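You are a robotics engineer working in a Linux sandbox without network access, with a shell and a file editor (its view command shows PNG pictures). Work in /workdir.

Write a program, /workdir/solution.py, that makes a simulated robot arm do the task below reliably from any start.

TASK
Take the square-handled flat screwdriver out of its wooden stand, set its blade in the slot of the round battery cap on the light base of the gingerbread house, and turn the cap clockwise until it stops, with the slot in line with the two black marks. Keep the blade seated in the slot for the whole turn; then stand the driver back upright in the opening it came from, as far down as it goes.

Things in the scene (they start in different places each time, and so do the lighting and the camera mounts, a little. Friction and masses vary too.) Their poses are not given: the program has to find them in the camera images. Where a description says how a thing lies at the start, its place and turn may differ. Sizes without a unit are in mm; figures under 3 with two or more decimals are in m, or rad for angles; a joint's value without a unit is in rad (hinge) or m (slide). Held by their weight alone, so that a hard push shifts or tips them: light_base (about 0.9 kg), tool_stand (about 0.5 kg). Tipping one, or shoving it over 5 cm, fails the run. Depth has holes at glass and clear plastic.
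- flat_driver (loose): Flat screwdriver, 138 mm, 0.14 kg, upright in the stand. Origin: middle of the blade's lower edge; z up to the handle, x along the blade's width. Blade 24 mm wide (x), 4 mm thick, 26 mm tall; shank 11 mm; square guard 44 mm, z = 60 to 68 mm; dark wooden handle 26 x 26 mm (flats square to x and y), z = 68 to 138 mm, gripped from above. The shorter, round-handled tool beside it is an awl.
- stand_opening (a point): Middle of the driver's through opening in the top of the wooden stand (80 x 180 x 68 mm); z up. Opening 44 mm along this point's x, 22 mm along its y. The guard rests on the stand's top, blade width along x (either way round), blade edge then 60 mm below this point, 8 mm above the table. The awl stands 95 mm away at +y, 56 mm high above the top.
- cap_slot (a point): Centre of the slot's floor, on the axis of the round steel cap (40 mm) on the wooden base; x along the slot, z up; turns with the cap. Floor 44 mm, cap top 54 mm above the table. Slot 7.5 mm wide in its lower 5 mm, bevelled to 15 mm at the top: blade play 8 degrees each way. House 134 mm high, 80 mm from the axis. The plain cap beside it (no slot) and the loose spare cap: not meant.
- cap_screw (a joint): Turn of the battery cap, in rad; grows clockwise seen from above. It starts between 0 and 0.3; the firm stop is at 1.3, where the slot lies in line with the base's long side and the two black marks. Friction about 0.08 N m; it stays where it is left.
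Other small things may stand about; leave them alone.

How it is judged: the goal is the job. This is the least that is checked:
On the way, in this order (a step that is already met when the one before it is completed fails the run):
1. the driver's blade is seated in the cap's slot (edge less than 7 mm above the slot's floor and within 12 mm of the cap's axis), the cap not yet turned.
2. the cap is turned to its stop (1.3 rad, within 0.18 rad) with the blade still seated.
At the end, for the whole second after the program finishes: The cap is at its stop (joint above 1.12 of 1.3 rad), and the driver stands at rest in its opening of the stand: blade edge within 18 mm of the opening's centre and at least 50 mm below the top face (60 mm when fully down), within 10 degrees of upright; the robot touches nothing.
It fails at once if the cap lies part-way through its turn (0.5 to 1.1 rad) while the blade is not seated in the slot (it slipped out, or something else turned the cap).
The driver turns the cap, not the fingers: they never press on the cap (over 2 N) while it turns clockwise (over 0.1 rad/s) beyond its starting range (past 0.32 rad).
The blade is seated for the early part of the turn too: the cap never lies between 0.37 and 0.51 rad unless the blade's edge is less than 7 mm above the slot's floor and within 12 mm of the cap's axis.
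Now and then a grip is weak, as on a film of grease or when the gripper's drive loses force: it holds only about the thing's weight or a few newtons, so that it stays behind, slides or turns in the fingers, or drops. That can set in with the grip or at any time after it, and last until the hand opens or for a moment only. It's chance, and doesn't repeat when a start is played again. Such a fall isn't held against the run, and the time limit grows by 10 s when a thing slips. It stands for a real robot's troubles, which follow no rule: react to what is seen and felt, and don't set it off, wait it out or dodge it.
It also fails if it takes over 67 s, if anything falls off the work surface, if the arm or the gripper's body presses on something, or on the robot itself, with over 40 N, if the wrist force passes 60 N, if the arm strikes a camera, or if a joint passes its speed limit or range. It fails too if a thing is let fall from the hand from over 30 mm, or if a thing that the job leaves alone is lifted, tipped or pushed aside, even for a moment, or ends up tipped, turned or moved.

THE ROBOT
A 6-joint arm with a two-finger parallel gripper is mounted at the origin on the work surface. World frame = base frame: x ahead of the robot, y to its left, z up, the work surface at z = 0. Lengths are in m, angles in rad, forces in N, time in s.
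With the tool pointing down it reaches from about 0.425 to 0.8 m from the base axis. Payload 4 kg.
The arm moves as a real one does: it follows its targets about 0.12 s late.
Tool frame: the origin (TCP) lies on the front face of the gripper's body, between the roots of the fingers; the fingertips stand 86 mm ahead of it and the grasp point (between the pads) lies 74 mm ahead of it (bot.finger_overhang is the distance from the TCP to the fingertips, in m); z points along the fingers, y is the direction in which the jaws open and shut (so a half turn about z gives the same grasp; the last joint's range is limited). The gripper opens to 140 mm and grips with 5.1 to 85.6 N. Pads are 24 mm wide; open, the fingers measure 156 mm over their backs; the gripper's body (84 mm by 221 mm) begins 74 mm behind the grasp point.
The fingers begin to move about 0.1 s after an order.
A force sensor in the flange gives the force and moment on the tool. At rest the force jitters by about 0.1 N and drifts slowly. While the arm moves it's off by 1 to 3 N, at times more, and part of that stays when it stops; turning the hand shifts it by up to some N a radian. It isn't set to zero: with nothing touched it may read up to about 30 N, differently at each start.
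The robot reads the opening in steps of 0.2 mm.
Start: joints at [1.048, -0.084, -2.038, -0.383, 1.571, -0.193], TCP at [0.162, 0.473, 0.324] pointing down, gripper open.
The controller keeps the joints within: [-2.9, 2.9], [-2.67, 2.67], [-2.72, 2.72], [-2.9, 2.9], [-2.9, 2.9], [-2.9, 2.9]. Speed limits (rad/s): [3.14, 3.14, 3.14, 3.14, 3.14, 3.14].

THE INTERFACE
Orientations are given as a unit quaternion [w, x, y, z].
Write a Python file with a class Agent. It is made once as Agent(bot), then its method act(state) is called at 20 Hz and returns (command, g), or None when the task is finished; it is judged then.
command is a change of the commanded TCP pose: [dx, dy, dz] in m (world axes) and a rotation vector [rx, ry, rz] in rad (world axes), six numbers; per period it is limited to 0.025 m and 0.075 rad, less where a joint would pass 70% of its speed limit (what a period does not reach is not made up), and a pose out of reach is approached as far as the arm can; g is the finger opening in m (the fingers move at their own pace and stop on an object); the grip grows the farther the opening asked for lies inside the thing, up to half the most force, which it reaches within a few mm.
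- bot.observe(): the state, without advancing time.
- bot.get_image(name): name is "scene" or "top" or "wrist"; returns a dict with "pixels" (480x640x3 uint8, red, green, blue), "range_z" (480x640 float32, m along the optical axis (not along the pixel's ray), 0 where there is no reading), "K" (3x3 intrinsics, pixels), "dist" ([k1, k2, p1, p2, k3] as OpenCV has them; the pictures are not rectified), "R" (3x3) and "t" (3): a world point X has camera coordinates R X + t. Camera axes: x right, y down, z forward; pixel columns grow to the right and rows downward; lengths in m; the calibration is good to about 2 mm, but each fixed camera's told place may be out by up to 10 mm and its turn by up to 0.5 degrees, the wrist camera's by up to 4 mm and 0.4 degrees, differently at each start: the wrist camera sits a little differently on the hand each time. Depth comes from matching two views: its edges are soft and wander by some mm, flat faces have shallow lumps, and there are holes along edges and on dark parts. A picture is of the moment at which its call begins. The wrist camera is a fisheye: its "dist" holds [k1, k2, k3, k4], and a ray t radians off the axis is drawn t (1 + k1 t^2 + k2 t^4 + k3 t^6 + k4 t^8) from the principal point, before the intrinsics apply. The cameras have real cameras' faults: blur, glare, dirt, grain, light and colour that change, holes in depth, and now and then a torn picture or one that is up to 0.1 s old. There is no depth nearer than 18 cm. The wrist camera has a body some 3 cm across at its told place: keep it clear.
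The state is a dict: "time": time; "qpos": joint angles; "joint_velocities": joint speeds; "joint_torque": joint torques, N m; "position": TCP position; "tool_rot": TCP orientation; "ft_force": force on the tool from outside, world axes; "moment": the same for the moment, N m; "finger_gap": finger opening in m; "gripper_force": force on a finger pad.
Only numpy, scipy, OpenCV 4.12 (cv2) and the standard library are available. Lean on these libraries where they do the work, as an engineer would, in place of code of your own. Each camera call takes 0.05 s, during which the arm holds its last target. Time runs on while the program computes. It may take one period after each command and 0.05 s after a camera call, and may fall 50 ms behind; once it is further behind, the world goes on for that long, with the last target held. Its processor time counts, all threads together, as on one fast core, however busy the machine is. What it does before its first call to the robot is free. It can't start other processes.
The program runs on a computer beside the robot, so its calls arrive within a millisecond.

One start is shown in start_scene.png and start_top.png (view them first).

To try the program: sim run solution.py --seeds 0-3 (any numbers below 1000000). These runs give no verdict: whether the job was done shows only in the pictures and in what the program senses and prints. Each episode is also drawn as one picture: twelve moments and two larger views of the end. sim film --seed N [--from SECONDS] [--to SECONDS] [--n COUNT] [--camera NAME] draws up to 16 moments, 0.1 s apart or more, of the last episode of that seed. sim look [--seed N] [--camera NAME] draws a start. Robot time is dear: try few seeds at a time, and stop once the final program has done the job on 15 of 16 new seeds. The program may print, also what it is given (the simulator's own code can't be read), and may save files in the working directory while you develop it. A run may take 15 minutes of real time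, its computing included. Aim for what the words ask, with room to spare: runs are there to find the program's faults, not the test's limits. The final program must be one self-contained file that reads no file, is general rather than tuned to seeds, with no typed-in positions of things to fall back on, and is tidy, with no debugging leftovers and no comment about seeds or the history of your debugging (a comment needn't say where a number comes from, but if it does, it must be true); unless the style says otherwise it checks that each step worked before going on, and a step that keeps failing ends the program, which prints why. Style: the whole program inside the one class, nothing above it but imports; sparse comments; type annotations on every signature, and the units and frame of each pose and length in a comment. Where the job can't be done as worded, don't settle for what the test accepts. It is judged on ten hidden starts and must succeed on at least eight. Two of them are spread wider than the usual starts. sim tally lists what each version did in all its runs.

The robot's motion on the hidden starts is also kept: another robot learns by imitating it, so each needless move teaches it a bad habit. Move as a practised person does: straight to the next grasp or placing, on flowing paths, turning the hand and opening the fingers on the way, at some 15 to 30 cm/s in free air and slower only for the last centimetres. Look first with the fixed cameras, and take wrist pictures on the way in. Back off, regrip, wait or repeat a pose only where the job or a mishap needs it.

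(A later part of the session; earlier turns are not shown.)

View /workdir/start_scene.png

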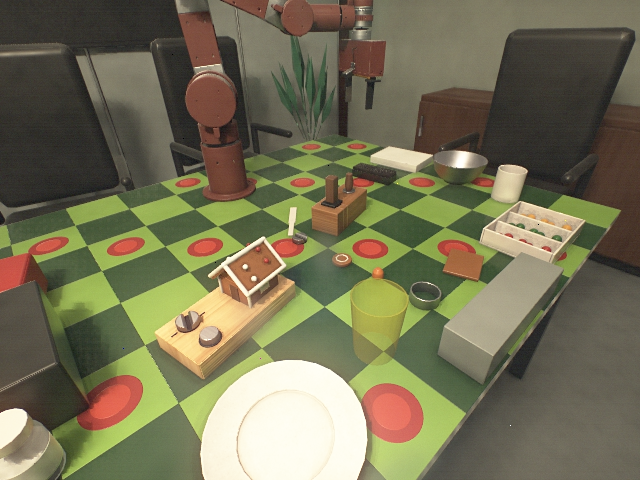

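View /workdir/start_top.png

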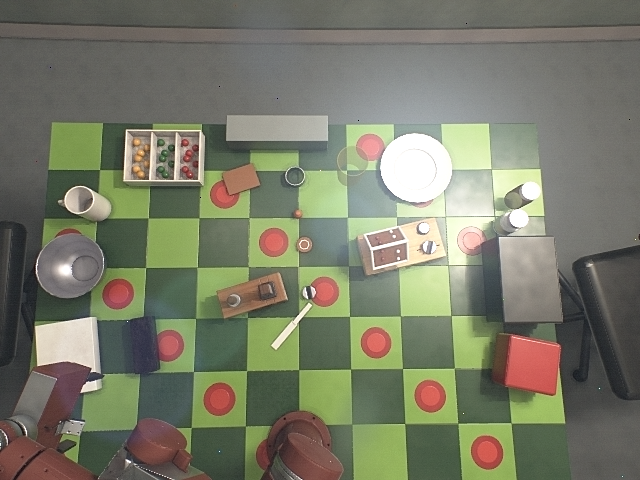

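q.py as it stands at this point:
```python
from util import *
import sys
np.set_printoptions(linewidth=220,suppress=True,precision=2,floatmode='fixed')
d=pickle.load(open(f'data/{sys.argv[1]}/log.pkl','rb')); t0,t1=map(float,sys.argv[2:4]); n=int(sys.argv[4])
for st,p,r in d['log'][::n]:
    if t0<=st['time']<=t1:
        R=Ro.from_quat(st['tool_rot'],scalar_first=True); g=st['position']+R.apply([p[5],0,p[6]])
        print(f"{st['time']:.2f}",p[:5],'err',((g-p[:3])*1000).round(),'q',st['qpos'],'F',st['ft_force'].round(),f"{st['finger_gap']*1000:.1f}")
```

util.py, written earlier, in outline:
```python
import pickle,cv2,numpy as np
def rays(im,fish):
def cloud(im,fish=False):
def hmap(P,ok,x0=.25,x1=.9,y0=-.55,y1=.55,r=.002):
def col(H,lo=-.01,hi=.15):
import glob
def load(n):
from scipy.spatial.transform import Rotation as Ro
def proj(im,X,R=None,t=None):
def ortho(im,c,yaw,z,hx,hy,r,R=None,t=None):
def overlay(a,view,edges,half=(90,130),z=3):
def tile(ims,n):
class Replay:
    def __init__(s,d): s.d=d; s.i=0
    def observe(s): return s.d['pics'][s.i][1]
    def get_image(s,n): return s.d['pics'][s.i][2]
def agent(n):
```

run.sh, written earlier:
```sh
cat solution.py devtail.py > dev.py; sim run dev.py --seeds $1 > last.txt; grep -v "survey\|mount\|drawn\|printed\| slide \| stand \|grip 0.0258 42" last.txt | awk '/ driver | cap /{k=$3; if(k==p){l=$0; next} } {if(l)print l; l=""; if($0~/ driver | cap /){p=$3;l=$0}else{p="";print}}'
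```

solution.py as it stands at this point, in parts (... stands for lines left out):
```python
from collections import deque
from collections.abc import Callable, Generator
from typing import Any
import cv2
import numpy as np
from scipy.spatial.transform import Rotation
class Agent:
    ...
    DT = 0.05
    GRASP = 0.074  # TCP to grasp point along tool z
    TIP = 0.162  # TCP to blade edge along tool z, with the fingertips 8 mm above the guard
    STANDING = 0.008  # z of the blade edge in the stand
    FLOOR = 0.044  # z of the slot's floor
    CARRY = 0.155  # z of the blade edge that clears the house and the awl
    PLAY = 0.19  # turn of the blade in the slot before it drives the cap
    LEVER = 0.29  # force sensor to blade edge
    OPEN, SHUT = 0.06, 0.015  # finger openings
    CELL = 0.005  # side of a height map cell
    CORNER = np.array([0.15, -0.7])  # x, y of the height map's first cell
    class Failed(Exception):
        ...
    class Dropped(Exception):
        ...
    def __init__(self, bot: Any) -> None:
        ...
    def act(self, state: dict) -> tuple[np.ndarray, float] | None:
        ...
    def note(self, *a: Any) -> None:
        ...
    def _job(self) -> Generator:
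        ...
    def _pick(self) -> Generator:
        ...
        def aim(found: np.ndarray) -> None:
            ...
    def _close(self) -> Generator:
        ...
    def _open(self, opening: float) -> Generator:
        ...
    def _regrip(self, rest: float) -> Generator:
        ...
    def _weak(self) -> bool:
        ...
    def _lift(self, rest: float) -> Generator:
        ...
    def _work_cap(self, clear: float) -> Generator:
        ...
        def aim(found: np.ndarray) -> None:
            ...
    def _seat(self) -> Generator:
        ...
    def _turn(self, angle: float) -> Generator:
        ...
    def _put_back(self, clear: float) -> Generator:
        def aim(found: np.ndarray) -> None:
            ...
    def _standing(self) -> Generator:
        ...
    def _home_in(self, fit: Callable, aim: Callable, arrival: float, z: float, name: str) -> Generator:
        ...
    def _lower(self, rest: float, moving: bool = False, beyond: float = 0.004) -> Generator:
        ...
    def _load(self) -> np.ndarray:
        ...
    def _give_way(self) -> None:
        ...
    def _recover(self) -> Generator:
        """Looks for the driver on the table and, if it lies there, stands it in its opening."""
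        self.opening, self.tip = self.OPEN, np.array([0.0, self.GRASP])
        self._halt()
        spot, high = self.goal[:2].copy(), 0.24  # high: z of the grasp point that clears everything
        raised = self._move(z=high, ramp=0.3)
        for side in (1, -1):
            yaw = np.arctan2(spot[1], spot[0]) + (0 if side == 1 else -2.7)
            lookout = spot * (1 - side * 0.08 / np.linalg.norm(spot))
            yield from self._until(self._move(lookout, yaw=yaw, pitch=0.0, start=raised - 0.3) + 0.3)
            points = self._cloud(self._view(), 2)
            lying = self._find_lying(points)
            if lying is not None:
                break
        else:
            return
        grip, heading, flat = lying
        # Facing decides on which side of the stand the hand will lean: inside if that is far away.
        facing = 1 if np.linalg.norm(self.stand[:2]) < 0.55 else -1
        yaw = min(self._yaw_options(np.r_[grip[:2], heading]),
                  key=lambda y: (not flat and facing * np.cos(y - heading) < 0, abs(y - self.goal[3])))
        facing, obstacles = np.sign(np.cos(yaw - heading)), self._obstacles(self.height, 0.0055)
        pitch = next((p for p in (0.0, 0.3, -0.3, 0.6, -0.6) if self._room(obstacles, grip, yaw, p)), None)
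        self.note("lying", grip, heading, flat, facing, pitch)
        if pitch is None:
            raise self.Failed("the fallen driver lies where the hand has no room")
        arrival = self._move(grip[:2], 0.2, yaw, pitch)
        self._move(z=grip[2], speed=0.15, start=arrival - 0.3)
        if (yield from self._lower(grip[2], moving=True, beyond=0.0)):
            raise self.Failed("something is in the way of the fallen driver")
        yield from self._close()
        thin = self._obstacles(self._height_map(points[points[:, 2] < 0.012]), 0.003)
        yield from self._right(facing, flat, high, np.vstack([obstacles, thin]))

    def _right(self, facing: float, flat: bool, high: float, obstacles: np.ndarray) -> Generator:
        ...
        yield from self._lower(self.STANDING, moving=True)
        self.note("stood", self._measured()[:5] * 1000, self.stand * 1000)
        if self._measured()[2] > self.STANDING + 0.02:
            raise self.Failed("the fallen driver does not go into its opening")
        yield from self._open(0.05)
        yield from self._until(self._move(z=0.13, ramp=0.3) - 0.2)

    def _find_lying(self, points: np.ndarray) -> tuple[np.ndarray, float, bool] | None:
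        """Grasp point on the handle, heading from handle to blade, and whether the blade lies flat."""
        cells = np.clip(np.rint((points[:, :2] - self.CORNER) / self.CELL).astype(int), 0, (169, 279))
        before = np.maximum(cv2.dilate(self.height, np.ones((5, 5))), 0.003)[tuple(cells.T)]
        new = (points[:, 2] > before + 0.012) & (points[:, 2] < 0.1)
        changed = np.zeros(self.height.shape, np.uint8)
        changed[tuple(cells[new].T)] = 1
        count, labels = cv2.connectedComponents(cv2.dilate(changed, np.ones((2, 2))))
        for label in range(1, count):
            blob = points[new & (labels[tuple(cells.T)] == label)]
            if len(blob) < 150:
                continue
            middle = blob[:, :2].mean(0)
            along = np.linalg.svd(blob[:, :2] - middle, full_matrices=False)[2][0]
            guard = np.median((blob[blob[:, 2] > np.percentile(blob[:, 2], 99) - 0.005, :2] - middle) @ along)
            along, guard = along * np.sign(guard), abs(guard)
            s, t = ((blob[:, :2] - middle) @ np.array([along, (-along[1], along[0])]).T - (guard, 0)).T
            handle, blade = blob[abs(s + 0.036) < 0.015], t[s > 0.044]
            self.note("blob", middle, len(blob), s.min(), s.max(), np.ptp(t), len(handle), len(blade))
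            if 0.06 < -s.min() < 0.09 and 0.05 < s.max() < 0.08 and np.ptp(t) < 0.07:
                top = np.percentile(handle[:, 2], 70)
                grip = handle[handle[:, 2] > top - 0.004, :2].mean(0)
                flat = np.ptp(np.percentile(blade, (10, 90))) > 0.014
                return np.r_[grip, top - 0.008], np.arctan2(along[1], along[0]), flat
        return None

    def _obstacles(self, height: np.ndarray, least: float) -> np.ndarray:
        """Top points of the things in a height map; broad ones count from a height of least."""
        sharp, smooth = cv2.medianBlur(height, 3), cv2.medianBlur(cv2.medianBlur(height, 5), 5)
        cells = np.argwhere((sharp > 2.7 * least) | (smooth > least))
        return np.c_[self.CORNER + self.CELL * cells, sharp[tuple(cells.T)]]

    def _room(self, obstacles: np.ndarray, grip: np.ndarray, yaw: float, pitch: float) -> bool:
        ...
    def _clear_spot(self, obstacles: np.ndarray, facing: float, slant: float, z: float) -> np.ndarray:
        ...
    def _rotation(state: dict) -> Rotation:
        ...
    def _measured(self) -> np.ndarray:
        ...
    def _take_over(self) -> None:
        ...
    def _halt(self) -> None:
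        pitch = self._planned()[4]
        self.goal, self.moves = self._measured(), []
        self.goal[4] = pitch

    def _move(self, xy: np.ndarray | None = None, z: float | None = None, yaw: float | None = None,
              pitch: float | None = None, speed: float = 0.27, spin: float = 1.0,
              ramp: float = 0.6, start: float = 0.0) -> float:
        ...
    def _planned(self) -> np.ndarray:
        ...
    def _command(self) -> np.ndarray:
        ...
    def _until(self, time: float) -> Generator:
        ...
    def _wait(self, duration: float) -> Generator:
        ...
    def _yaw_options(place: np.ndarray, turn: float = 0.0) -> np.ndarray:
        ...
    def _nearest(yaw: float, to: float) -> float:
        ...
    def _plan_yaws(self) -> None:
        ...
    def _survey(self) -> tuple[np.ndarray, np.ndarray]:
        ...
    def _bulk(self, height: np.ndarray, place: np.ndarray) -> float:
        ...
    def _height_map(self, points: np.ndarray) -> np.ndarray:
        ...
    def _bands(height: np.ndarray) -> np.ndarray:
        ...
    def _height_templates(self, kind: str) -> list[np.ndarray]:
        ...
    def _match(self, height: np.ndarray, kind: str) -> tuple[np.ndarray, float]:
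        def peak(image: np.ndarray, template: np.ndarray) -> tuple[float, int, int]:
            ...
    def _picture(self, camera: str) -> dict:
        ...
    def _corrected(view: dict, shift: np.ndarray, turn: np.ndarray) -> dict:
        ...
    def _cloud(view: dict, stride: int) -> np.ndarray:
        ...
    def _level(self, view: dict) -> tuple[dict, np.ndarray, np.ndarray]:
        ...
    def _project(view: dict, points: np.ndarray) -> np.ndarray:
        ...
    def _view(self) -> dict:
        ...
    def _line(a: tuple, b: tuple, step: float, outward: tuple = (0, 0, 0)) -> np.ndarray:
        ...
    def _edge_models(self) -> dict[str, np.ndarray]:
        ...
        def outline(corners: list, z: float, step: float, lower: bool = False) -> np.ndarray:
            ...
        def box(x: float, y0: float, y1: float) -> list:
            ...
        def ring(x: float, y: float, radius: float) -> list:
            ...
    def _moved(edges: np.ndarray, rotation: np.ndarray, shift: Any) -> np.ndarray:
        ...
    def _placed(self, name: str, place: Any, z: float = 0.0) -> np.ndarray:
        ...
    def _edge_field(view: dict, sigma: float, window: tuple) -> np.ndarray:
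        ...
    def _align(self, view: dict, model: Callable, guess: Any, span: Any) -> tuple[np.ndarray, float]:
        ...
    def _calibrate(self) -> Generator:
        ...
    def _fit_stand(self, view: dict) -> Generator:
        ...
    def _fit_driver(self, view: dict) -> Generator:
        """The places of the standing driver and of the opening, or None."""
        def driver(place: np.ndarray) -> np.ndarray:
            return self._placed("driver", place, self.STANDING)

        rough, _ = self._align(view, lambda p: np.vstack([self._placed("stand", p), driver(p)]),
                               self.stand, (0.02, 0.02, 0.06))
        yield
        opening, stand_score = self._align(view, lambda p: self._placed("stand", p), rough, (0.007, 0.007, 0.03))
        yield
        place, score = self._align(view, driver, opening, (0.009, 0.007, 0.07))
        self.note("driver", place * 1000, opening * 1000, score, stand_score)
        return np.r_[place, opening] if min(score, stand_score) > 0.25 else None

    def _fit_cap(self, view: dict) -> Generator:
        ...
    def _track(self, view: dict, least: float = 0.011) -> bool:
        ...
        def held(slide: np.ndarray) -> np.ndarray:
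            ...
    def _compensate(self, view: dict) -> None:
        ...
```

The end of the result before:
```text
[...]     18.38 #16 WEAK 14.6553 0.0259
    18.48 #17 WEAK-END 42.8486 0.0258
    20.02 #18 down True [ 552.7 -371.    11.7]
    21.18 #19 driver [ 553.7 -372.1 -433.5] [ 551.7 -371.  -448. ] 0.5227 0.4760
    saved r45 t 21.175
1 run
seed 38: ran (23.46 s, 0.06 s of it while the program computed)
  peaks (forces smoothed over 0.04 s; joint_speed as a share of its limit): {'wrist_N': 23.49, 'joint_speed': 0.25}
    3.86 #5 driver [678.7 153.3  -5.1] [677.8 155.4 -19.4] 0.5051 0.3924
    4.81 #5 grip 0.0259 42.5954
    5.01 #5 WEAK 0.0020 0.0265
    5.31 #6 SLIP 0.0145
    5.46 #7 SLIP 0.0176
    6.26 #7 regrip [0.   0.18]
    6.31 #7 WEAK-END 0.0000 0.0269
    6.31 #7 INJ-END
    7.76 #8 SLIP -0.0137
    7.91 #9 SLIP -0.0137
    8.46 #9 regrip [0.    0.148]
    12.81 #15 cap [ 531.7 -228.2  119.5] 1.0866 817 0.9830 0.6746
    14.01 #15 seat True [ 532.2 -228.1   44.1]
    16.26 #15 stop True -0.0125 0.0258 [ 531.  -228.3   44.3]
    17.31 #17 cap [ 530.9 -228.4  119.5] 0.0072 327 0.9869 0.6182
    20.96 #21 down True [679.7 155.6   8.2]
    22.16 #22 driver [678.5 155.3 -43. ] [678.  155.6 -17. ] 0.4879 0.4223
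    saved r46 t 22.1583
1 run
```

```bash
cd /workdir && python q.py r46 4.6 9.8 2; grep -n "slide" last.txt | head -12; cat pv.py
```

```bash
cd /workdir && python - <<'E'
from util import *
ims=[]
for n,idx in (('r42',[17]),('r43',[17,18,19]),('r46',[7,8])):
    d=load(n)
    for i in idx: ims.append(d['pics'][i][2]['pixels'][...,::-1])
cv2.imwrite('a.png',tile(ims,3))
E
```

View /workdir/a.png

```text
4.66 [ 0.68  0.15  0.01 -0.01  0.00] err [1.00 0.00 1.00] q [ 0.08  0.74 -1.48 -0.65  1.57  0.09] F [8.00 3.00 0.00] 46.2
4.76 [ 0.68  0.15  0.01 -0.01  0.00] err [1.00 0.00 1.00] q [ 0.08  0.74 -1.48 -0.65  1.57  0.09] F [9.00 3.00 0.00] 25.9
4.86 [ 0.68  0.15  0.01 -0.01  0.00] err [ 1.00  0.00 -1.00] q [ 0.08  0.74 -1.48 -0.65  1.57  0.09] F [8.00 3.00 1.00] 25.9
4.96 [ 0.68  0.15  0.02 -0.01  0.00] err [ 1.00  0.00 -9.00] q [ 0.08  0.74 -1.48 -0.65  1.57  0.09] F [9.00 4.00 1.00] 25.9
5.06 [ 0.68  0.15  0.03 -0.01  0.00] err [ -2.00  -0.00 -15.00] q [ 0.08  0.73 -1.48 -0.64  1.57  0.09] F [ 7.00  3.00 -1.00] 26.7
5.16 [ 0.68  0.15  0.03 -0.01  0.00] err [ -0.00   0.00 -13.00] q [ 0.08  0.72 -1.47 -0.62  1.57  0.09] F [8.00 4.00 1.00] 26.9
5.26 [ 0.68  0.15  0.02 -0.00  0.00] err [0.00 0.00 0.00] q [ 0.08  0.70 -1.47 -0.60  1.57  0.09] F [8.00 4.00 1.00] 26.9
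5.41 [ 0.68  0.15  0.02 -0.00  0.00] err [0.00 0.00 0.00] q [ 0.08  0.69 -1.46 -0.59  1.57  0.09] F [9.00 3.00 4.00] 26.9
5.56 [ 0.68  0.15  0.02 -0.00  0.00] err [-5.00 -0.00 -5.00] q [ 0.08  0.70 -1.46 -0.59  1.57  0.09] F [ 7.00  3.00 -3.00] 26.9
5.66 [ 0.68  0.15  0.01 -0.00  0.00] err [1.00 0.00 9.00] q [ 0.09  0.70 -1.45 -0.58  1.57  0.09] F [10.00  4.00  3.00] 26.9
5.76 [ 0.68  0.15  0.01 -0.00  0.00] err [3.00 0.00 9.00] q [ 0.09  0.71 -1.45 -0.59  1.57  0.09] F [9.00 5.00 2.00] 26.9
5.86 [ 0.68  0.15  0.01 -0.00  0.00] err [-1.00  0.00  2.00] q [ 0.09  0.72 -1.45 -0.60  1.57  0.09] F [ 8.00  4.00 -0.00] 26.9
5.96 [ 0.68  0.15  0.00 -0.00  0.00] err [-0.00  0.00  3.00] q [ 0.09  0.72 -1.45 -0.60  1.57  0.09] F [9.00 3.00 1.00] 26.9
6.06 [ 0.68  0.15  0.00 -0.00  0.00] err [1.00 0.00 3.00] q [ 0.09  0.72 -1.45 -0.61  1.57  0.09] F [8.00 4.00 1.00] 26.9
6.16 [ 0.68  0.15  0.00 -0.00  0.00] err [0.00 0.00 1.00] q [ 0.09  0.72 -1.46 -0.61  1.57  0.09] F [8.00 3.00 1.00] 26.9
6.26 [ 0.68  0.15  0.00 -0.00  0.00] err [0.00 0.00 0.00] q [ 0.09  0.73 -1.46 -0.61  1.57  0.09] F [8.00 3.00 1.00] 26.9
6.36 [ 0.68  0.15  0.00 -0.00  0.00] err [0.00 0.00 0.00] q [ 0.09  0.73 -1.46 -0.61  1.57  0.09] F [9.00 3.00 1.00] 26.9
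6.46 [ 0.68  0.15  0.00 -0.00  0.00] err [0.00 0.00 0.00] q [ 0.09  0.73 -1.46 -0.61  1.57  0.09] F [8.00 3.00 1.00] 30.7
6.56 [ 0.68  0.15  0.00 -0.00  0.00] err [0.00 0.00 2.00] q [ 0.09  0.73 -1.46 -0.61  1.57  0.09] F [9.00 3.00 1.00] 33.7
6.66 [ 0.68  0.15  0.01 -0.00  0.00] err [1.00 0.00 8.00] q [ 0.09  0.73 -1.46 -0.61  1.57  0.09] F [9.00 3.00 1.00] 34.0
6.76 [ 0.68  0.15  0.01 -0.00  0.00] err [ 1.00  0.00 10.00] q [ 0.09  0.73 -1.46 -0.62  1.57  0.09] F [9.00 3.00 1.00] 34.0
6.86 [ 0.68  0.15  0.01 -0.00  0.00] err [-0.00  0.00  4.00] q [ 0.09  0.74 -1.46 -0.64  1.57  0.09] F [9.00 4.00 0.00] 34.0
6.96 [ 0.68  0.15  0.01 -0.00  0.00] err [-1.00  0.00 -1.00] q [ 0.09  0.75 -1.46 -0.64  1.57  0.09] F [8.00 3.00 0.00] 34.0
7.06 [ 0.68  0.15  0.01 -0.00  0.00] err [ 0.00  0.00 -0.00] q [ 0.09  0.75 -1.46 -0.64  1.57  0.09] F [9.00 3.00 1.00] 34.0
7.16 [ 0.68  0.15  0.01 -0.00  0.00] err [-0.00  0.00 -1.00] q [ 0.09  0.75 -1.46 -0.64  1.57  0.09] F [8.00 3.00 0.00] 29.1
7.26 [ 0.68  0.15  0.01 -0.00  0.00] err [-0.00  0.00 -1.00] q [ 0.09  0.75 -1.46 -0.64  1.57  0.09] F [ 9.00  4.00 -0.00] 25.8
7.36 [ 0.68  0.15  0.01 -0.00  0.00] err [-0.00  0.00 -7.00] q [ 0.09  0.75 -1.46 -0.64  1.57  0.09] F [ 9.00  3.00 -1.00] 25.8
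7.46 [ 0.68  0.15  0.02 -0.00  0.00] err [ -1.00   0.00 -13.00] q [ 0.09  0.75 -1.46 -0.64  1.57  0.09] F [ 9.00  3.00 -2.00] 25.8
7.56 [ 0.68  0.15  0.03 -0.00  0.00] err [ -1.00   0.00 -14.00] q [ 0.09  0.73 -1.46 -0.62  1.57  0.09] F [ 8.00  3.00 -3.00] 25.8
7.66 [ 0.68  0.15  0.04 -0.00  0.00] err [  1.00   0.00 -12.00] q [ 0.09  0.72 -1.45 -0.60  1.57  0.09] F [ 8.00  4.00 -0.00] 25.8
7.81 [ 0.68  0.15  0.04 -0.00  0.00] err [0.00 0.00 7.00] q [ 0.09  0.70 -1.45 -0.58  1.57  0.09] F [ 8.00  3.00 -0.00] 25.8
7.96 [ 0.69  0.15  0.05 -0.00  0.00] err [-2.00 -0.00 -5.00] q [ 0.09  0.71 -1.45 -0.58  1.57  0.09] F [10.00  3.00 -2.00] 25.8
8.06 [ 0.69  0.15  0.04 -0.00  0.00] err [-3.00 -0.00  5.00] q [ 0.09  0.71 -1.44 -0.57  1.57  0.09] F [ 9.00  4.00 -2.00] 25.8
8.16 [ 0.69  0.15  0.03 -0.00  0.00] err [ 4.00  1.00 20.00] q [ 0.09  0.71 -1.43 -0.58  1.57  0.09] F [10.00  3.00  3.00] 25.8
8.26 [ 0.69  0.15  0.02 -0.00  0.00] err [ 1.00  0.00 18.00] q [ 0.09  0.73 -1.44 -0.60  1.57  0.09] F [ 9.00  3.00 -0.00] 25.8
8.36 [ 0.69  0.15  0.01 -0.00  0.00] err [-1.00  0.00 14.00] q [ 0.09  0.75 -1.45 -0.62  1.57  0.09] F [ 8.00  4.00 -2.00] 25.8
8.46 [ 0.69  0.15  0.02 -0.00  0.00] err [0.00 0.00 0.00] q [ 0.09  0.77 -1.45 -0.65  1.57  0.09] F [ 5.00  3.00 17.00] 25.8
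8.56 [ 0.69  0.15  0.02 -0.00  0.00] err [4.00 0.00 0.00] q [ 0.09  0.77 -1.44 -0.66  1.57  0.09] F [ 6.00  3.00 18.00] 25.8
8.66 [ 0.69  0.15  0.02 -0.00  0.00] err [-1.00 -0.00 -3.00] q [ 0.09  0.77 -1.44 -0.64  1.57  0.09] F [ 8.00  3.00 -1.00] 32.6
8.76 [ 0.69  0.15  0.02 -0.00  0.00] err [ 0.00  0.00 -1.00] q [ 0.09  0.77 -1.43 -0.64  1.57  0.09] F [8.00 3.00 1.00] 33.9
8.86 [ 0.69  0.15  0.01 -0.00  0.00] err [ 0.00  0.00 -1.00] q [ 0.09  0.77 -1.43 -0.63  1.57  0.09] F [8.00 3.00 1.00] 34.0
8.96 [ 0.69  0.15  0.01 -0.00  0.00] err [-0.00  0.00 -1.00] q [ 0.09  0.77 -1.43 -0.63  1.57  0.09] F [8.00 3.00 0.00] 34.0
9.06 [ 0.69  0.15  0.01 -0.00  0.00] err [ 0.00  0.00 -0.00] q [ 0.09  0.77 -1.43 -0.63  1.57  0.09] F [8.00 4.00 0.00] 34.0
9.16 [ 0.69  0.15  0.01 -0.00  0.00] err [0.00 0.00 0.00] q [ 0.09  0.77 -1.43 -0.63  1.57  0.09] F [9.00 3.00 1.00] 34.0
9.26 [ 0.69  0.15  0.01 -0.00  0.00] err [0.00 0.00 0.00] q [ 0.09  0.77 -1.43 -0.63  1.57  0.09] F [9.00 3.00 0.00] 34.0
9.36 [ 0.69  0.15  0.01 -0.00  0.00] err [0.00 0.00 0.00] q [ 0.09  0.77 -1.43 -0.63  1.57  0.09] F [9.00 3.00 1.00] 29.1
9.46 [ 0.69  0.15  0.01 -0.00  0.00] err [ 0.00  0.00 -0.00] q [ 0.09  0.77 -1.43 -0.63  1.57  0.09] F [8.00 3.00 0.00] 25.8
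9.56 [ 0.69  0.15  0.01 -0.00  0.00] err [ 0.00  0.00 -6.00] q [ 0.09  0.77 -1.43 -0.63  1.57  0.09] F [9.00 3.00 0.00] 25.8
9.66 [ 0.69  0.15  0.02 -0.00  0.00] err [ -1.00   0.00 -13.00] q [ 0.09  0.76 -1.43 -0.62  1.57  0.09] F [ 9.00  3.00 -2.00] 25.8
9.76 [ 0.69  0.15  0.03 -0.00  0.00] err [ -1.00   0.00 -14.00] q [ 0.09  0.75 -1.43 -0.61  1.57  0.09] F [ 9.00  2.00 -1.00] 25.8
13:    5.31 #6 slide 14.5462 0.4071
15:    5.46 #7 slide 17.6001 0.4554
21:    7.76 #8 slide -13.7208 0.4956
23:    7.91 #9 slide -13.7208 0.5305
27:    9.96 #10 slide -7.3530 0.5108
28:    10.51 #11 slide -7.6998 0.6145
29:    11.46 #12 slide -7.3195 0.6415
31:    12.06 #13 slide -7.2537 0.6651
33:    12.36 #14 slide -6.9408 0.6555
35:    12.86 #15 slide -6.9408 0.6580
38:    16.96 #16 slide -7.2537 0.6036
40:    17.31 #17 slide -7.0414 0.6105
from util import *
import sys
d=load(sys.argv[1]); I=list(map(int,sys.argv[2:])) or [i for i,p in enumerate(d['pics']) if p[0]=='wrist']
ims=[]
for i in I:
    o=cv2.resize(d['pics'][i][2]['pixels'][170:400,180:440],None,fx=1.8,fy=1.8,interpolation=cv2.INTER_CUBIC)[...,::-1].copy()
    cv2.putText(o,f"{i} {d['pics'][i][1]['time']:.2f}",(5,20),0,.7,(255,255,255),2); ims.append(o)
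cv2.imwrite('a.png',tile(ims,4))
```

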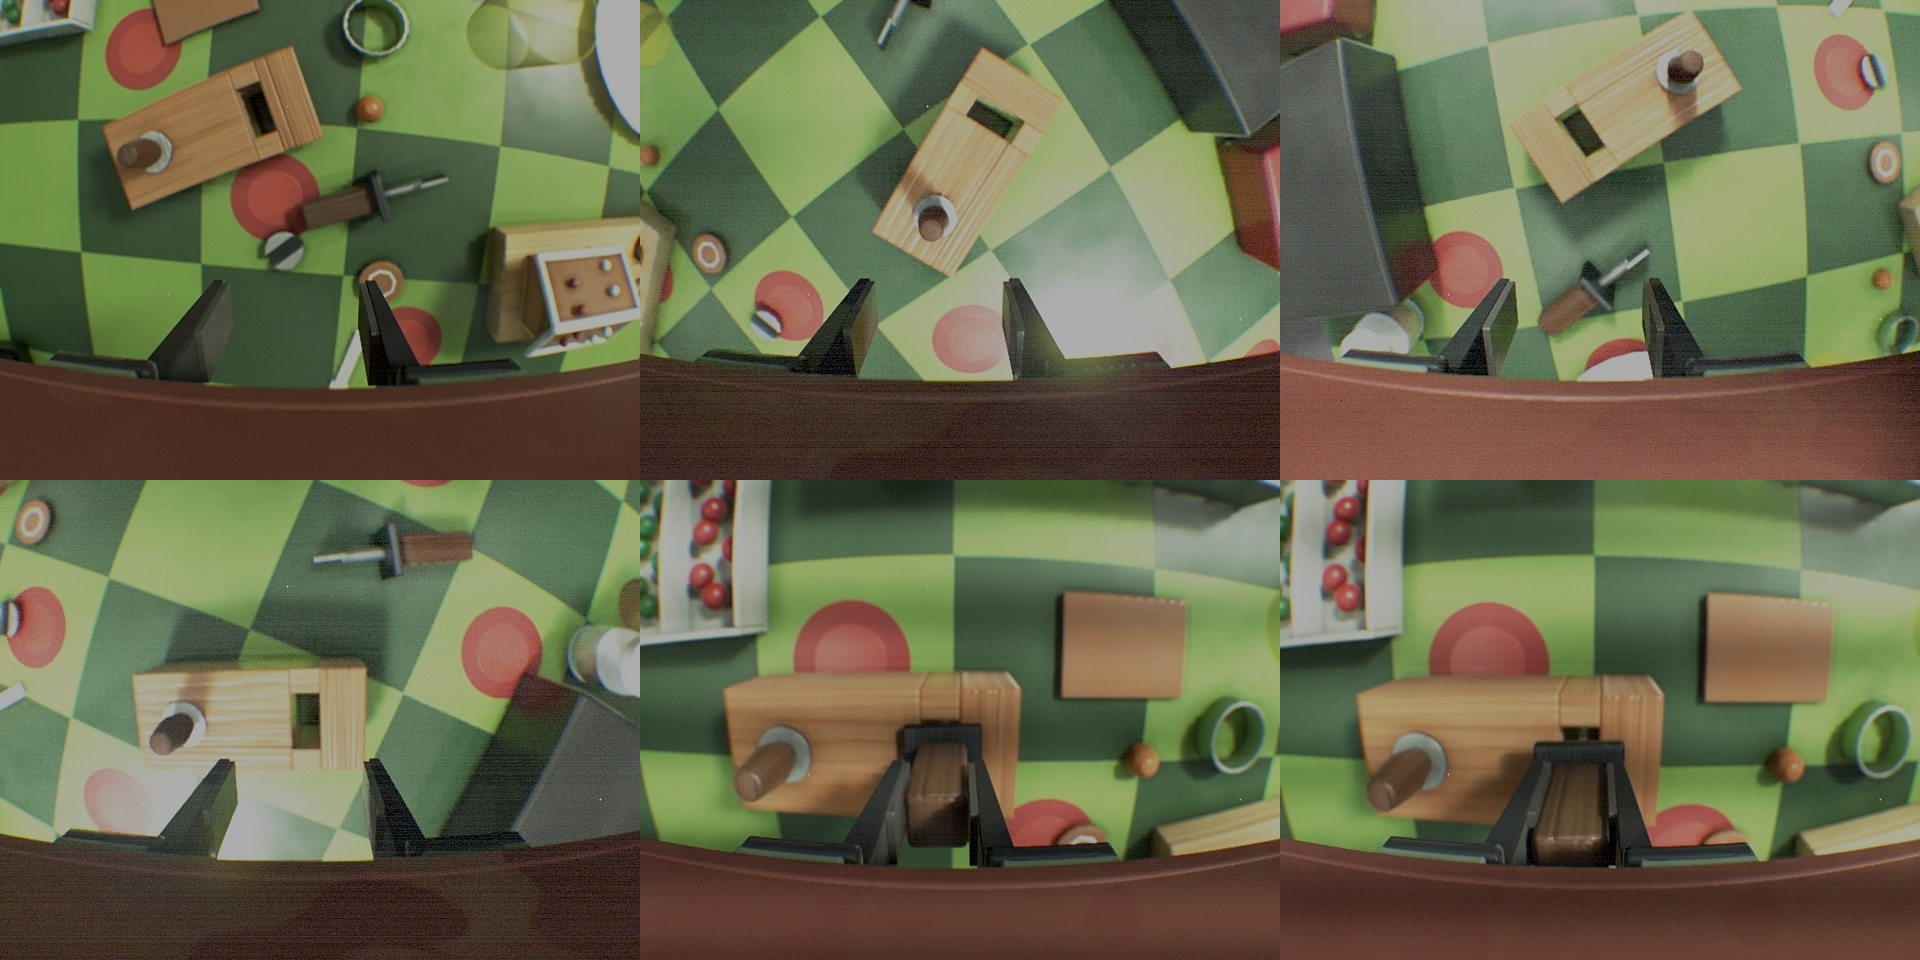

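```bash
cd /workdir && python - <<'E'
import pickle,glob,numpy as np
S={'driver':[], 'cap':[], 'stand':[], 'slide':[]}
for k in range(8,47):
    try: d=pickle.load(open(f'data/r{k}/log.pkl','rb'))
    except Exception: continue
    for n in d.get('notes',[]):
        w=n.split()
        if w[2]=='driver': S['driver'].append((float(w[-2]),k))
        elif w[2] in S: S[w[2]].append((float(w[-1]),k))
for k,v in S.items(): print(k,len(v),sorted(v)[:12],np.median([x for x,_ in v]))
E
python - <<'E'
import sys; sys.path.insert(0,'/workdir')
import os; os.chdir('/workdir')
from util import *
for n,i in (('r43',18),('r43',17),('r42',17)):
    a,b,d=agent(n); b.i=0; a.stand,a.base=a._survey(); b.i=i
    a.note=print
    P=a._cloud(a._view(),2); print(n,i,a._find_lying(P))
    cv2.imwrite(f'h{i}{n}.png',cv2.resize(np.hstack([col(a.height),col(a._height_map(P))])[::-1,::-1],None,fx=3,fy=3,interpolation=0))
cv2.imwrite('a.png',np.vstack([cv2.imread(f) for f in ('h18r43.png','h17r43.png','h17r42.png')]))
E
rm h1*r4*.png
```

View /workdir/a.png

```text
driver 162 [(0.0, 25), (0.2273, 38), (0.2452, 36), (0.2559, 30), (0.2712, 43), (0.2803, 11), (0.293, 11), (0.2981, 27), (0.3047, 32), (0.3133, 35), (0.3134, 26), (0.3208, 34)] 0.4415
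cap 131 [(0.2792, 45), (0.3088, 28), (0.3316, 14), (0.3936, 8), (0.4092, 45), (0.4505, 30), (0.4507, 30), (0.4854, 18), (0.4861, 28), (0.4949, 23), (0.497, 45), (0.5007, 8)] 0.5973
stand 103 [(0.3306, 26), (0.3445, 26), (0.3541, 19), (0.3737, 30), (0.3746, 26), (0.3767, 28), (0.3776, 11), (0.3784, 19), (0.3933, 32), (0.3968, 25), (0.3979, 13), (0.3983, 32)] 0.4787
slide 405 [(0.1683, 36), (0.1734, 43), (0.1773, 42), (0.1984, 41), (0.2282, 39), (0.2328, 38), (0.2631, 35), (0.277, 32), (0.3067, 30), (0.3182, 14), (0.3241, 23), (0.3635, 32)] 0.5942
blob [ 0.6052863  -0.39763561] 344 -0.11696935035957108 0.022715036937162633 0.03637256001048604 60 0
r43 18 None
r43 17 None
blob [ 0.58317327 -0.00643825] 751 -0.07192276182070319 0.06661904552942657 0.04403415140871443 227 42
r42 17 (array([0.57610029, 0.00977566, 0.02263208]), np.float64(-1.1919340083526406), np.False_)
```

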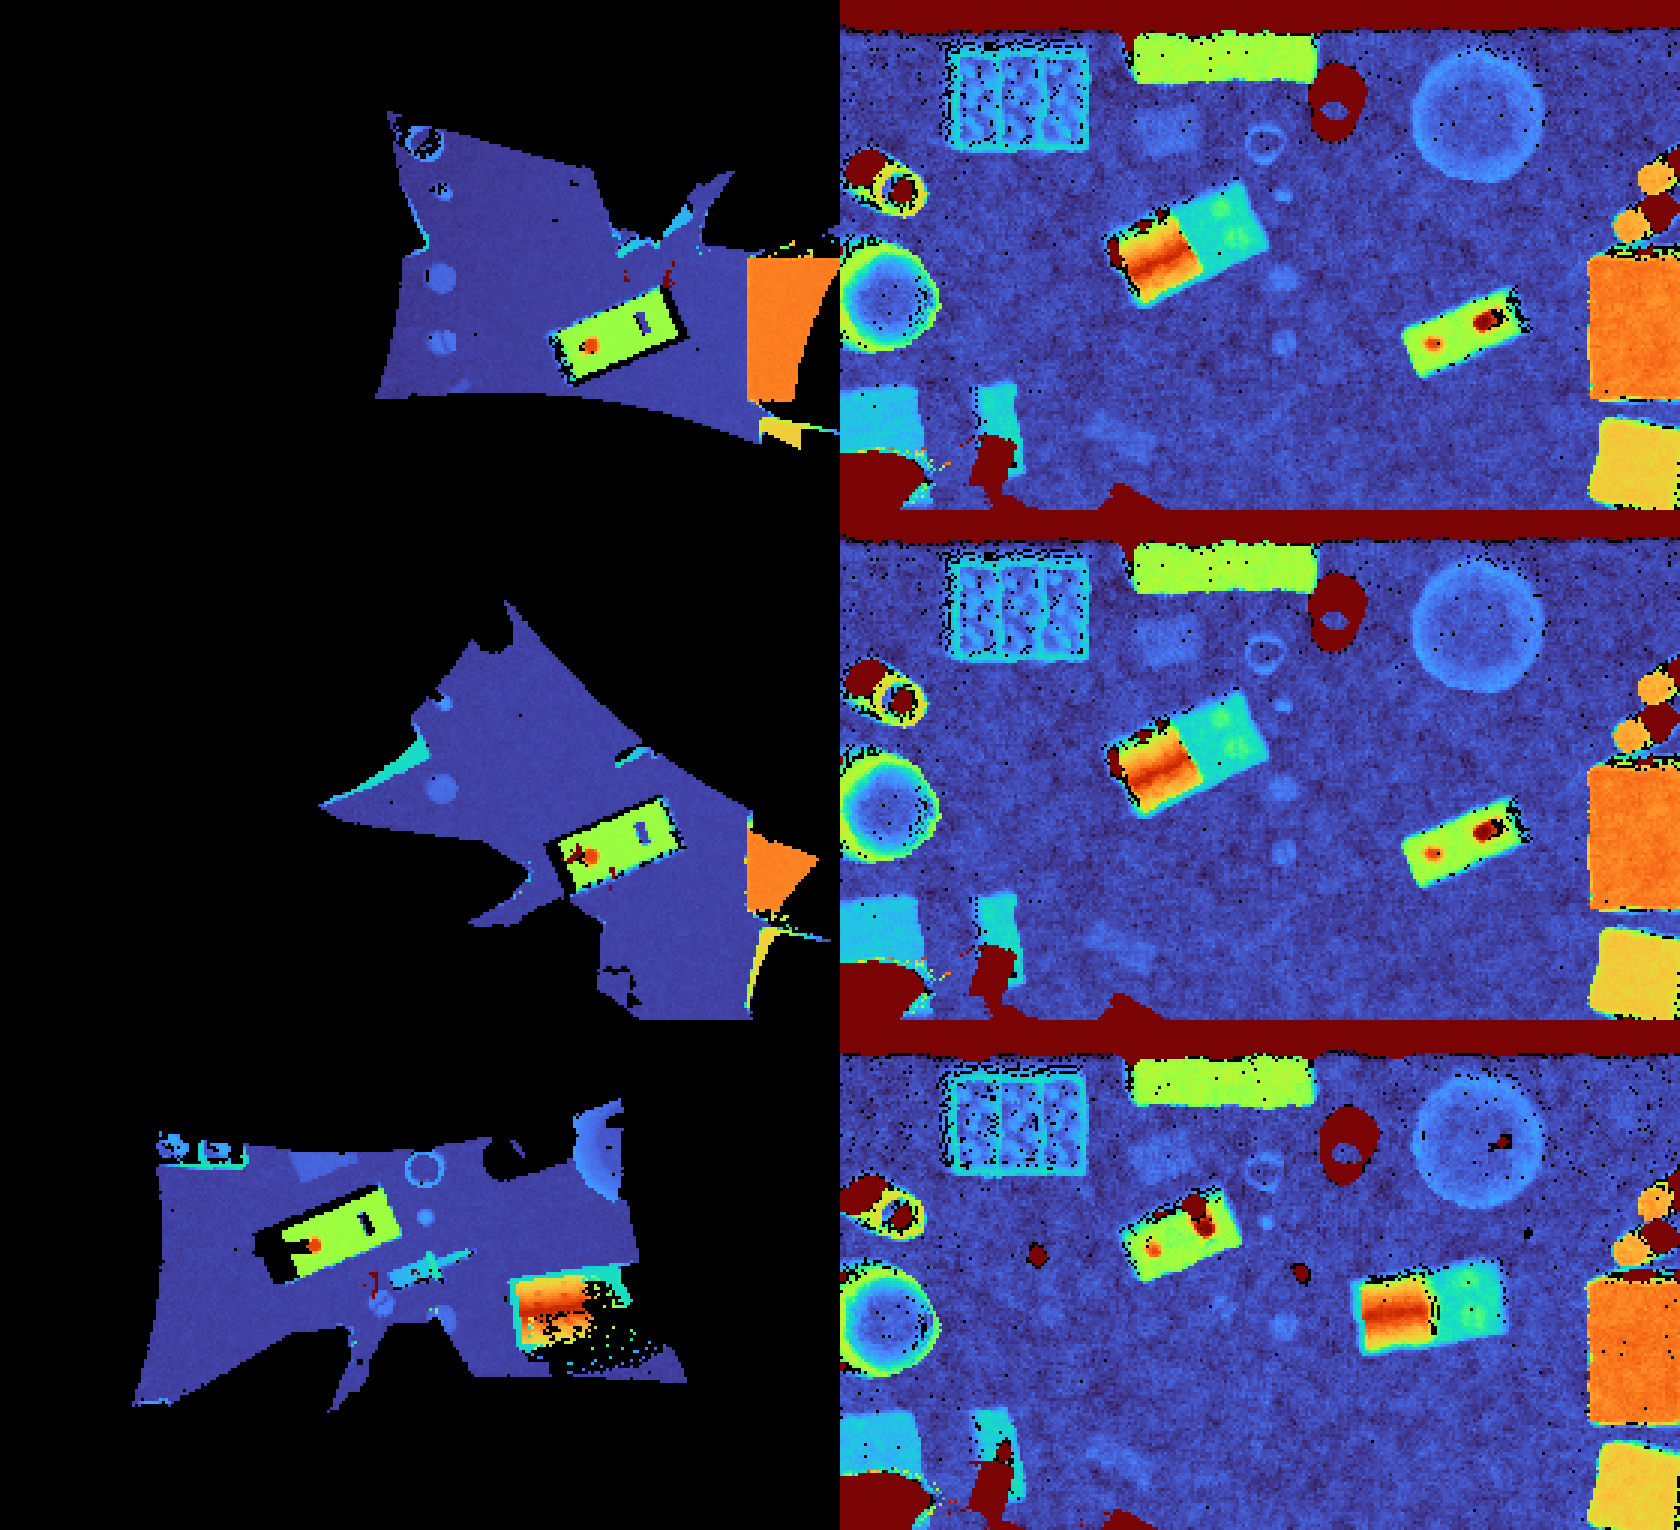

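```bash
cd /workdir && python - <<'E'
from util import *
import re
for k in (11,25,26,27,30,32,34,35,36,38,40,41,43,44,45,46):
    try: a,b,d=agent(f'r{k}')
    except Exception as e: print(k,e); continue
    b.i=0; 
    try: a.stand,a.base=a._survey()
    except Exception as e: print(k,e); continue
    out=[]
    for n in d['notes']:
        w=n.split()
        if w[2] in('driver','stand'):
            b.i=int(w[1][1:]); v=a._view(); got=[]
            a.note=lambda *x: got.append(x)
            r=drain(a._fit_driver(v)); op=got[0][2]/1000
            e=a._align(v,lambda p:a._placed('opening',p),op,(0.002,0.002,0.01))[1]
            out.append(f"{w[2][0]}{got[0][3]:.2f}/{e:.2f}")
    print(k,*out)
E
```

```text
11 d0.28/0.25 d0.29/0.28 d0.34/0.19 s0.27/0.61 s0.25/0.57 s0.28/0.57 s0.24/0.49 d0.40/0.23
25 d0.00/0.00 d0.55/0.41 d0.55/0.32 d0.58/0.36 s0.28/0.69 s0.30/0.64 s0.34/0.71 s0.34/0.68 d0.50/0.29
26 d0.31/0.28 d0.36/0.24 d0.46/0.27 s0.23/0.59 s0.23/0.62 s0.30/0.71 s0.29/0.50 d0.48/0.27
27 d0.41/0.20 d0.30/0.21 d0.43/0.29 s0.19/0.62 s0.28/0.61 s0.28/0.65 d0.40/0.27
30 d0.32/0.21 d0.26/0.17 d0.39/0.20 s0.20/0.58 s0.27/0.58 s0.23/0.56 d0.41/0.31
32 d0.30/0.21 d0.36/0.21 d0.40/0.22 d0.41/0.22 d0.40/0.20 s0.23/0.59 s0.29/0.60 s0.23/0.56 d0.39/0.22
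34 d0.44/0.40 d0.32/0.27 d0.46/0.31
35 d0.40/0.33 d0.31/0.24 d0.50/0.31
36 d0.39/0.34 d0.25/0.14 d0.44/0.27 d0.44/0.30
38 d0.37/0.34 d0.23/0.14 d0.44/0.28 d0.45/0.30 d0.42/0.31 d0.45/0.26 d0.47/0.29 s0.23/0.68 s0.24/0.53 s0.31/0.56 d0.48/0.30
40 d0.46/0.41 d0.34/0.29 d0.47/0.31 s0.32/0.64 s0.35/0.65 s0.33/0.72 d0.50/0.35
41 d0.46/0.34 d0.37/0.22 d0.48/0.27 d0.43/0.28 d0.43/0.26 d0.48/0.27 s0.21/0.63 s0.28/0.67 s0.28/0.59 d0.49/0.28
43 d0.43/0.30 d0.45/0.29 d0.51/0.34 s0.26/0.62 s0.19/0.64 d0.27/0.75
44 d0.56/0.32 d0.39/0.24 d0.52/0.28 s0.23/0.69 s0.33/0.71 s0.30/0.72 d0.51/0.23
45 d0.39/0.30 d0.42/0.33 d0.52/0.31 s0.24/0.54 s0.31/0.62 s0.31/0.65 d0.52/0.29
46 d0.39/0.36 d0.34/0.29 d0.50/0.31 s0.28/0.60 s0.26/0.59 s0.31/0.77 d0.49/0.33
```

```bash
cd /workdir && python - <<'E'
s=open('solution.py').read()
def rep(a,b):
    global s
    assert s.count(a)==1,a
    s=s.replace(a,b)
rep('''        self.note("driver", place * 1000, opening * 1000, score, stand_score)
        return np.r_[place, opening] if min(score, stand_score) > 0.25 else None
''','''        _, empty = self._align(view, lambda p: self._placed("opening", p), opening, (0.002, 0.002, 0.01))
        self.note("driver", place * 1000, opening * 1000, empty, score, stand_score)
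        return np.r_[place, opening] if min(score, stand_score) > 0.25 and empty < score + 0.12 else None
''')
rep('''        pitch = self._planned()[4]
        self.goal, self.moves = self._measured(), []
        self.goal[4] = pitch
''','''        """Ends the moves under way at the height and yaw that the arm has reached."""
        (tcp, hand), pitch = self.sent, self._planned()[4]
        self.goal, self.moves = self._measured(), []
        self.goal[[0, 1, 4]] = *(tcp + hand.apply((self.tip[0], 0, self.tip[1])))[:2], pitch
''')
old=s[s.index("        spot, high = self.goal[:2].copy(), 0.24"):s.index("        grip, heading, flat = lying\n")]
rep(old,'''        spot, side, high = self.goal[:2].copy(), 1, 0.24  # high: z of the grasp point that clears everything
        raised = self._move(z=high, ramp=0.3)
        for _ in range(3):
            yaw = np.arctan2(spot[1], spot[0]) + (0 if side == 1 else -2.7)
            lookout = spot - 0.09 * np.array([np.cos(yaw), np.sin(yaw)])
            yield from self._until(self._move(lookout, yaw=yaw, pitch=0.0, start=raised - 0.3) + 0.3)
            points = self._cloud(self._view(), 2)
            things = self._new_things(points)
            lying = next(filter(None, map(self._lying, things)), None)
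            if lying is not None:
                break
            if things:
                spot = things[0][:, :2].mean(0)
            elif side == 1:
                side = -1
            else:
                break
        if lying is None:
            return
''')
rep('''        facing, obstacles = np.sign(np.cos(yaw - heading)), self._obstacles(self.height, 0.0055)
''','''        facing, obstacles = np.sign(np.cos(yaw - heading)), self._obstacles(self.height, 0.0055)
        vacated = np.linalg.norm(obstacles[:, :2] - self.stand[:2], axis=1) < 0.06
        obstacles[vacated, 2] = np.minimum(obstacles[vacated, 2], 0.07)
''')
old=s[s.index("    def _find_lying("):s.index("    def _obstacles(")]
rep(old,'''    def _new_things(self, points: np.ndarray) -> list[np.ndarray]:
        """The points of each low thing that the survey did not show, the largest first."""
        cells = np.clip(np.rint((points[:, :2] - self.CORNER) / self.CELL).astype(int), 0, (169, 279))
        before = np.maximum(cv2.dilate(self.height, np.ones((5, 5))), 0.003)[tuple(cells.T)]
        new = (points[:, 2] > before + 0.012) & (points[:, 2] < 0.1)
        changed = np.zeros(self.height.shape, np.uint8)
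        changed[tuple(cells[new].T)] = 1
        count, labels = cv2.connectedComponents(cv2.dilate(changed, np.ones((2, 2))))
        things = [points[new & (labels[tuple(cells.T)] == label)] for label in range(1, count)]
        return sorted((thing for thing in things if len(thing) > 30), key=len, reverse=True)

    def _lying(self, thing: np.ndarray) -> tuple[np.ndarray, float, bool] | None:
        """If the points are the driver's: grasp point, heading from handle to blade, whether the blade is flat."""
        middle = thing[:, :2].mean(0)
        along = np.linalg.svd(thing[:, :2] - middle, full_matrices=False)[2][0]
        guard = np.median((thing[thing[:, 2] > np.percentile(thing[:, 2], 99) - 0.005, :2] - middle) @ along)
        along, guard = along * np.sign(guard), abs(guard)
        s, t = ((thing[:, :2] - middle) @ np.array([along, (-along[1], along[0])]).T - (guard, 0)).T
        handle, blade = thing[abs(s + 0.036) < 0.015], t[s > 0.044]
        self.note("blob", middle, len(thing), s.min(), s.max(), np.ptp(t), len(handle), len(blade))
        if not (0.06 < -s.min() < 0.09 and 0.05 < s.max() < 0.08 and np.ptp(t) < 0.07 and len(handle) > 30):
            return None
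        top = np.percentile(handle[:, 2], 70)
        grip = handle[handle[:, 2] > top - 0.004, :2].mean(0)
        flat = np.ptp(np.percentile(blade, (10, 90))) > 0.014
        return np.r_[grip, top - 0.008], np.arctan2(along[1], along[0]), flat

''')
open('solution.py','w').write(s)
E
python - <<'E'
from util import *
for n,i in (('r43',17),('r43',18),('r42',17),('r41',10)):
    a,b,d=agent(n); b.i=0; a.stand,a.base=a._survey(); b.i=i
    P=a._cloud(a._view(),2); T=a._new_things(P); print(n,i,[(len(t),t.mean(0).round(3)) for t in T],[a._lying(t) for t in T])
E
echo "slick stop 2.3 0.5" > inject.txt && bash run.sh 34-35; echo "slick grip 0 9" > inject.txt && bash run.sh 38-38
```

```text
r43 17 [(134, array([ 0.584, -0.354,  0.031]))] [None]
r43 18 [(344, array([ 0.605, -0.398,  0.029]))] [None]
r42 17 [(751, array([ 0.583, -0.006,  0.031]))] [(array([0.57610029, 0.00977566, 0.02263208]), np.float64(-1.1919340083526406), np.False_)]
r41 10 [(849, array([0.572, 0.081, 0.031]))] [(array([0.56627586, 0.10668978, 0.02248268]), np.float64(-1.3475512967735803), np.True_)]
seed 34: ran (39.35 s)
  peaks (forces smoothed over 0.04 s; joint_speed as a share of its limit): {'wrist_N': 7.65, 'joint_speed': 0.64}
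    3.90 #5 driver [660.   90.4 390.1] [658.8  86.9 394.9] 0.3423 0.5249 0.5285
    4.85 #5 grip 0.0259 42.2677
    8.50 #11 cap [ 511.3 -358.   144.1] 1.2268 807 0.9952 0.7039
    9.65 #11 seat True [ 512.1 -358.    44.9]
    12.25 #11 stop True -0.0472 0.0259 [ 511.2 -358.5   44.9]
    13.30 #13 cap [ 511.3 -358.4  140.4] -0.0120 361 0.9942 0.6401
    14.80 #14 WEAK 0.4615 0.0265
    15.15 #15 INJ-END
    15.40 #16 DROPPED
    15.45 #16 WEAK-END 0.0000 0.0153
    17.25 #17 blob [0.586 0.   ] 740 -0.0715 0.0659 0.0442 227 34
    17.25 #17 lying [0.582 0.016 0.022] -1.3649 False -1.0000 0.0000
    21.60 #17 spot [ 0.28  -0.352  0.671] -1.0000 False
    36.00 #17 stood [ 660.1   87.5   11.7  397.  -804.3] [658.8  86.9 394.9]
    38.05 #18 driver [660.9  87.5 404.2] [658.9  87.5 397.8] 0.3200 0.5232 0.5438
    saved r48 t 38.05
seed 35: ran (39.48 s, 0.08 s of it while the program computed)
  peaks (forces smoothed over 0.04 s; joint_speed as a share of its limit): {'wrist_N': 8.47, 'joint_speed': 0.48}
    5.03 #5 driver [ 460.3 -370.7  503.9] [ 458.6 -373.4  405.7] 0.3422 0.5082 0.4158
    9.38 #11 cap [600.4  40.2 438.2] 1.2030 802 0.9877 0.6565
    10.63 #11 seat True [602.5  40.2  45.1]
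    13.03 #11 stop True -0.0133 0.0258 [599.8  38.7  45.2]
    14.08 #13 cap [598.3  38.5 438.2] -0.0035 293 0.9894 0.6215
    15.53 #14 WEAK 0.0000 0.0265
    15.88 #15 INJ-END
    16.08 #16 DROPPED
    16.13 #16 WEAK-END 0.0000 0.0158
    18.23 #17 blob [ 0.594 -0.35 ] 96 -0.0233 0.0122 0.0095 3 0
    19.78 #18 blob [ 0.626 -0.406] 766 -0.0753 0.0635 0.0460 205 26
    19.78 #18 lying [ 0.635 -0.422  0.023] 2.0608 False -1.0000 0.0000
    23.08 #18 spot [ 0.227 -0.446  0.471] -1.0000 False
    36.13 #18 stood [ 460.4 -373.8    9.   409.  -803.9] [ 458.6 -373.4  405.7]
    38.18 #19 driver [ 460.8 -374.5  378.4] [ 458.  -374.   406.1] 0.3165 0.5440 0.4251
    saved r47 t 38.1833
2 run
seed 38: ran (21.51 s, 0.06 s of it while the program computed)
  peaks (forces smoothed over 0.04 s; joint_speed as a share of its limit): {'wrist_N': 7.37, 'joint_speed': 0.25}
    3.86 #5 driver [678.7 153.3  -5.1] [677.8 155.4 -19.4] 0.3116 0.5051 0.3924
    4.81 #5 grip 0.0259 42.5954
    5.01 #5 WEAK 0.0020 0.0265
    5.31 #6 SLIP 0.0145
    5.46 #7 SLIP 0.0176
    6.26 #7 regrip [0.   0.18]
    6.31 #7 WEAK-END 0.0000 0.0269
    6.31 #7 INJ-END
    10.61 #13 cap [ 531.7 -228.5  124. ] 1.0788 814 0.9893 0.6698
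    11.91 #13 seat True [ 533.2 -229.2   43.3]
    14.26 #13 stop True -0.0346 0.0259 [ 531.3 -228.1   43.4]
    15.31 #15 cap [ 530.9 -228.3  116.5] 0.0121 329 0.9958 0.6102
    19.01 #19 down True [679.8 155.9   7.4]
    20.21 #20 driver [679.  155.6 -22.9] [678.1 155.6 -22.9] 0.3438 0.5085 0.4184
    saved r49 t 20.2083
1 run
```

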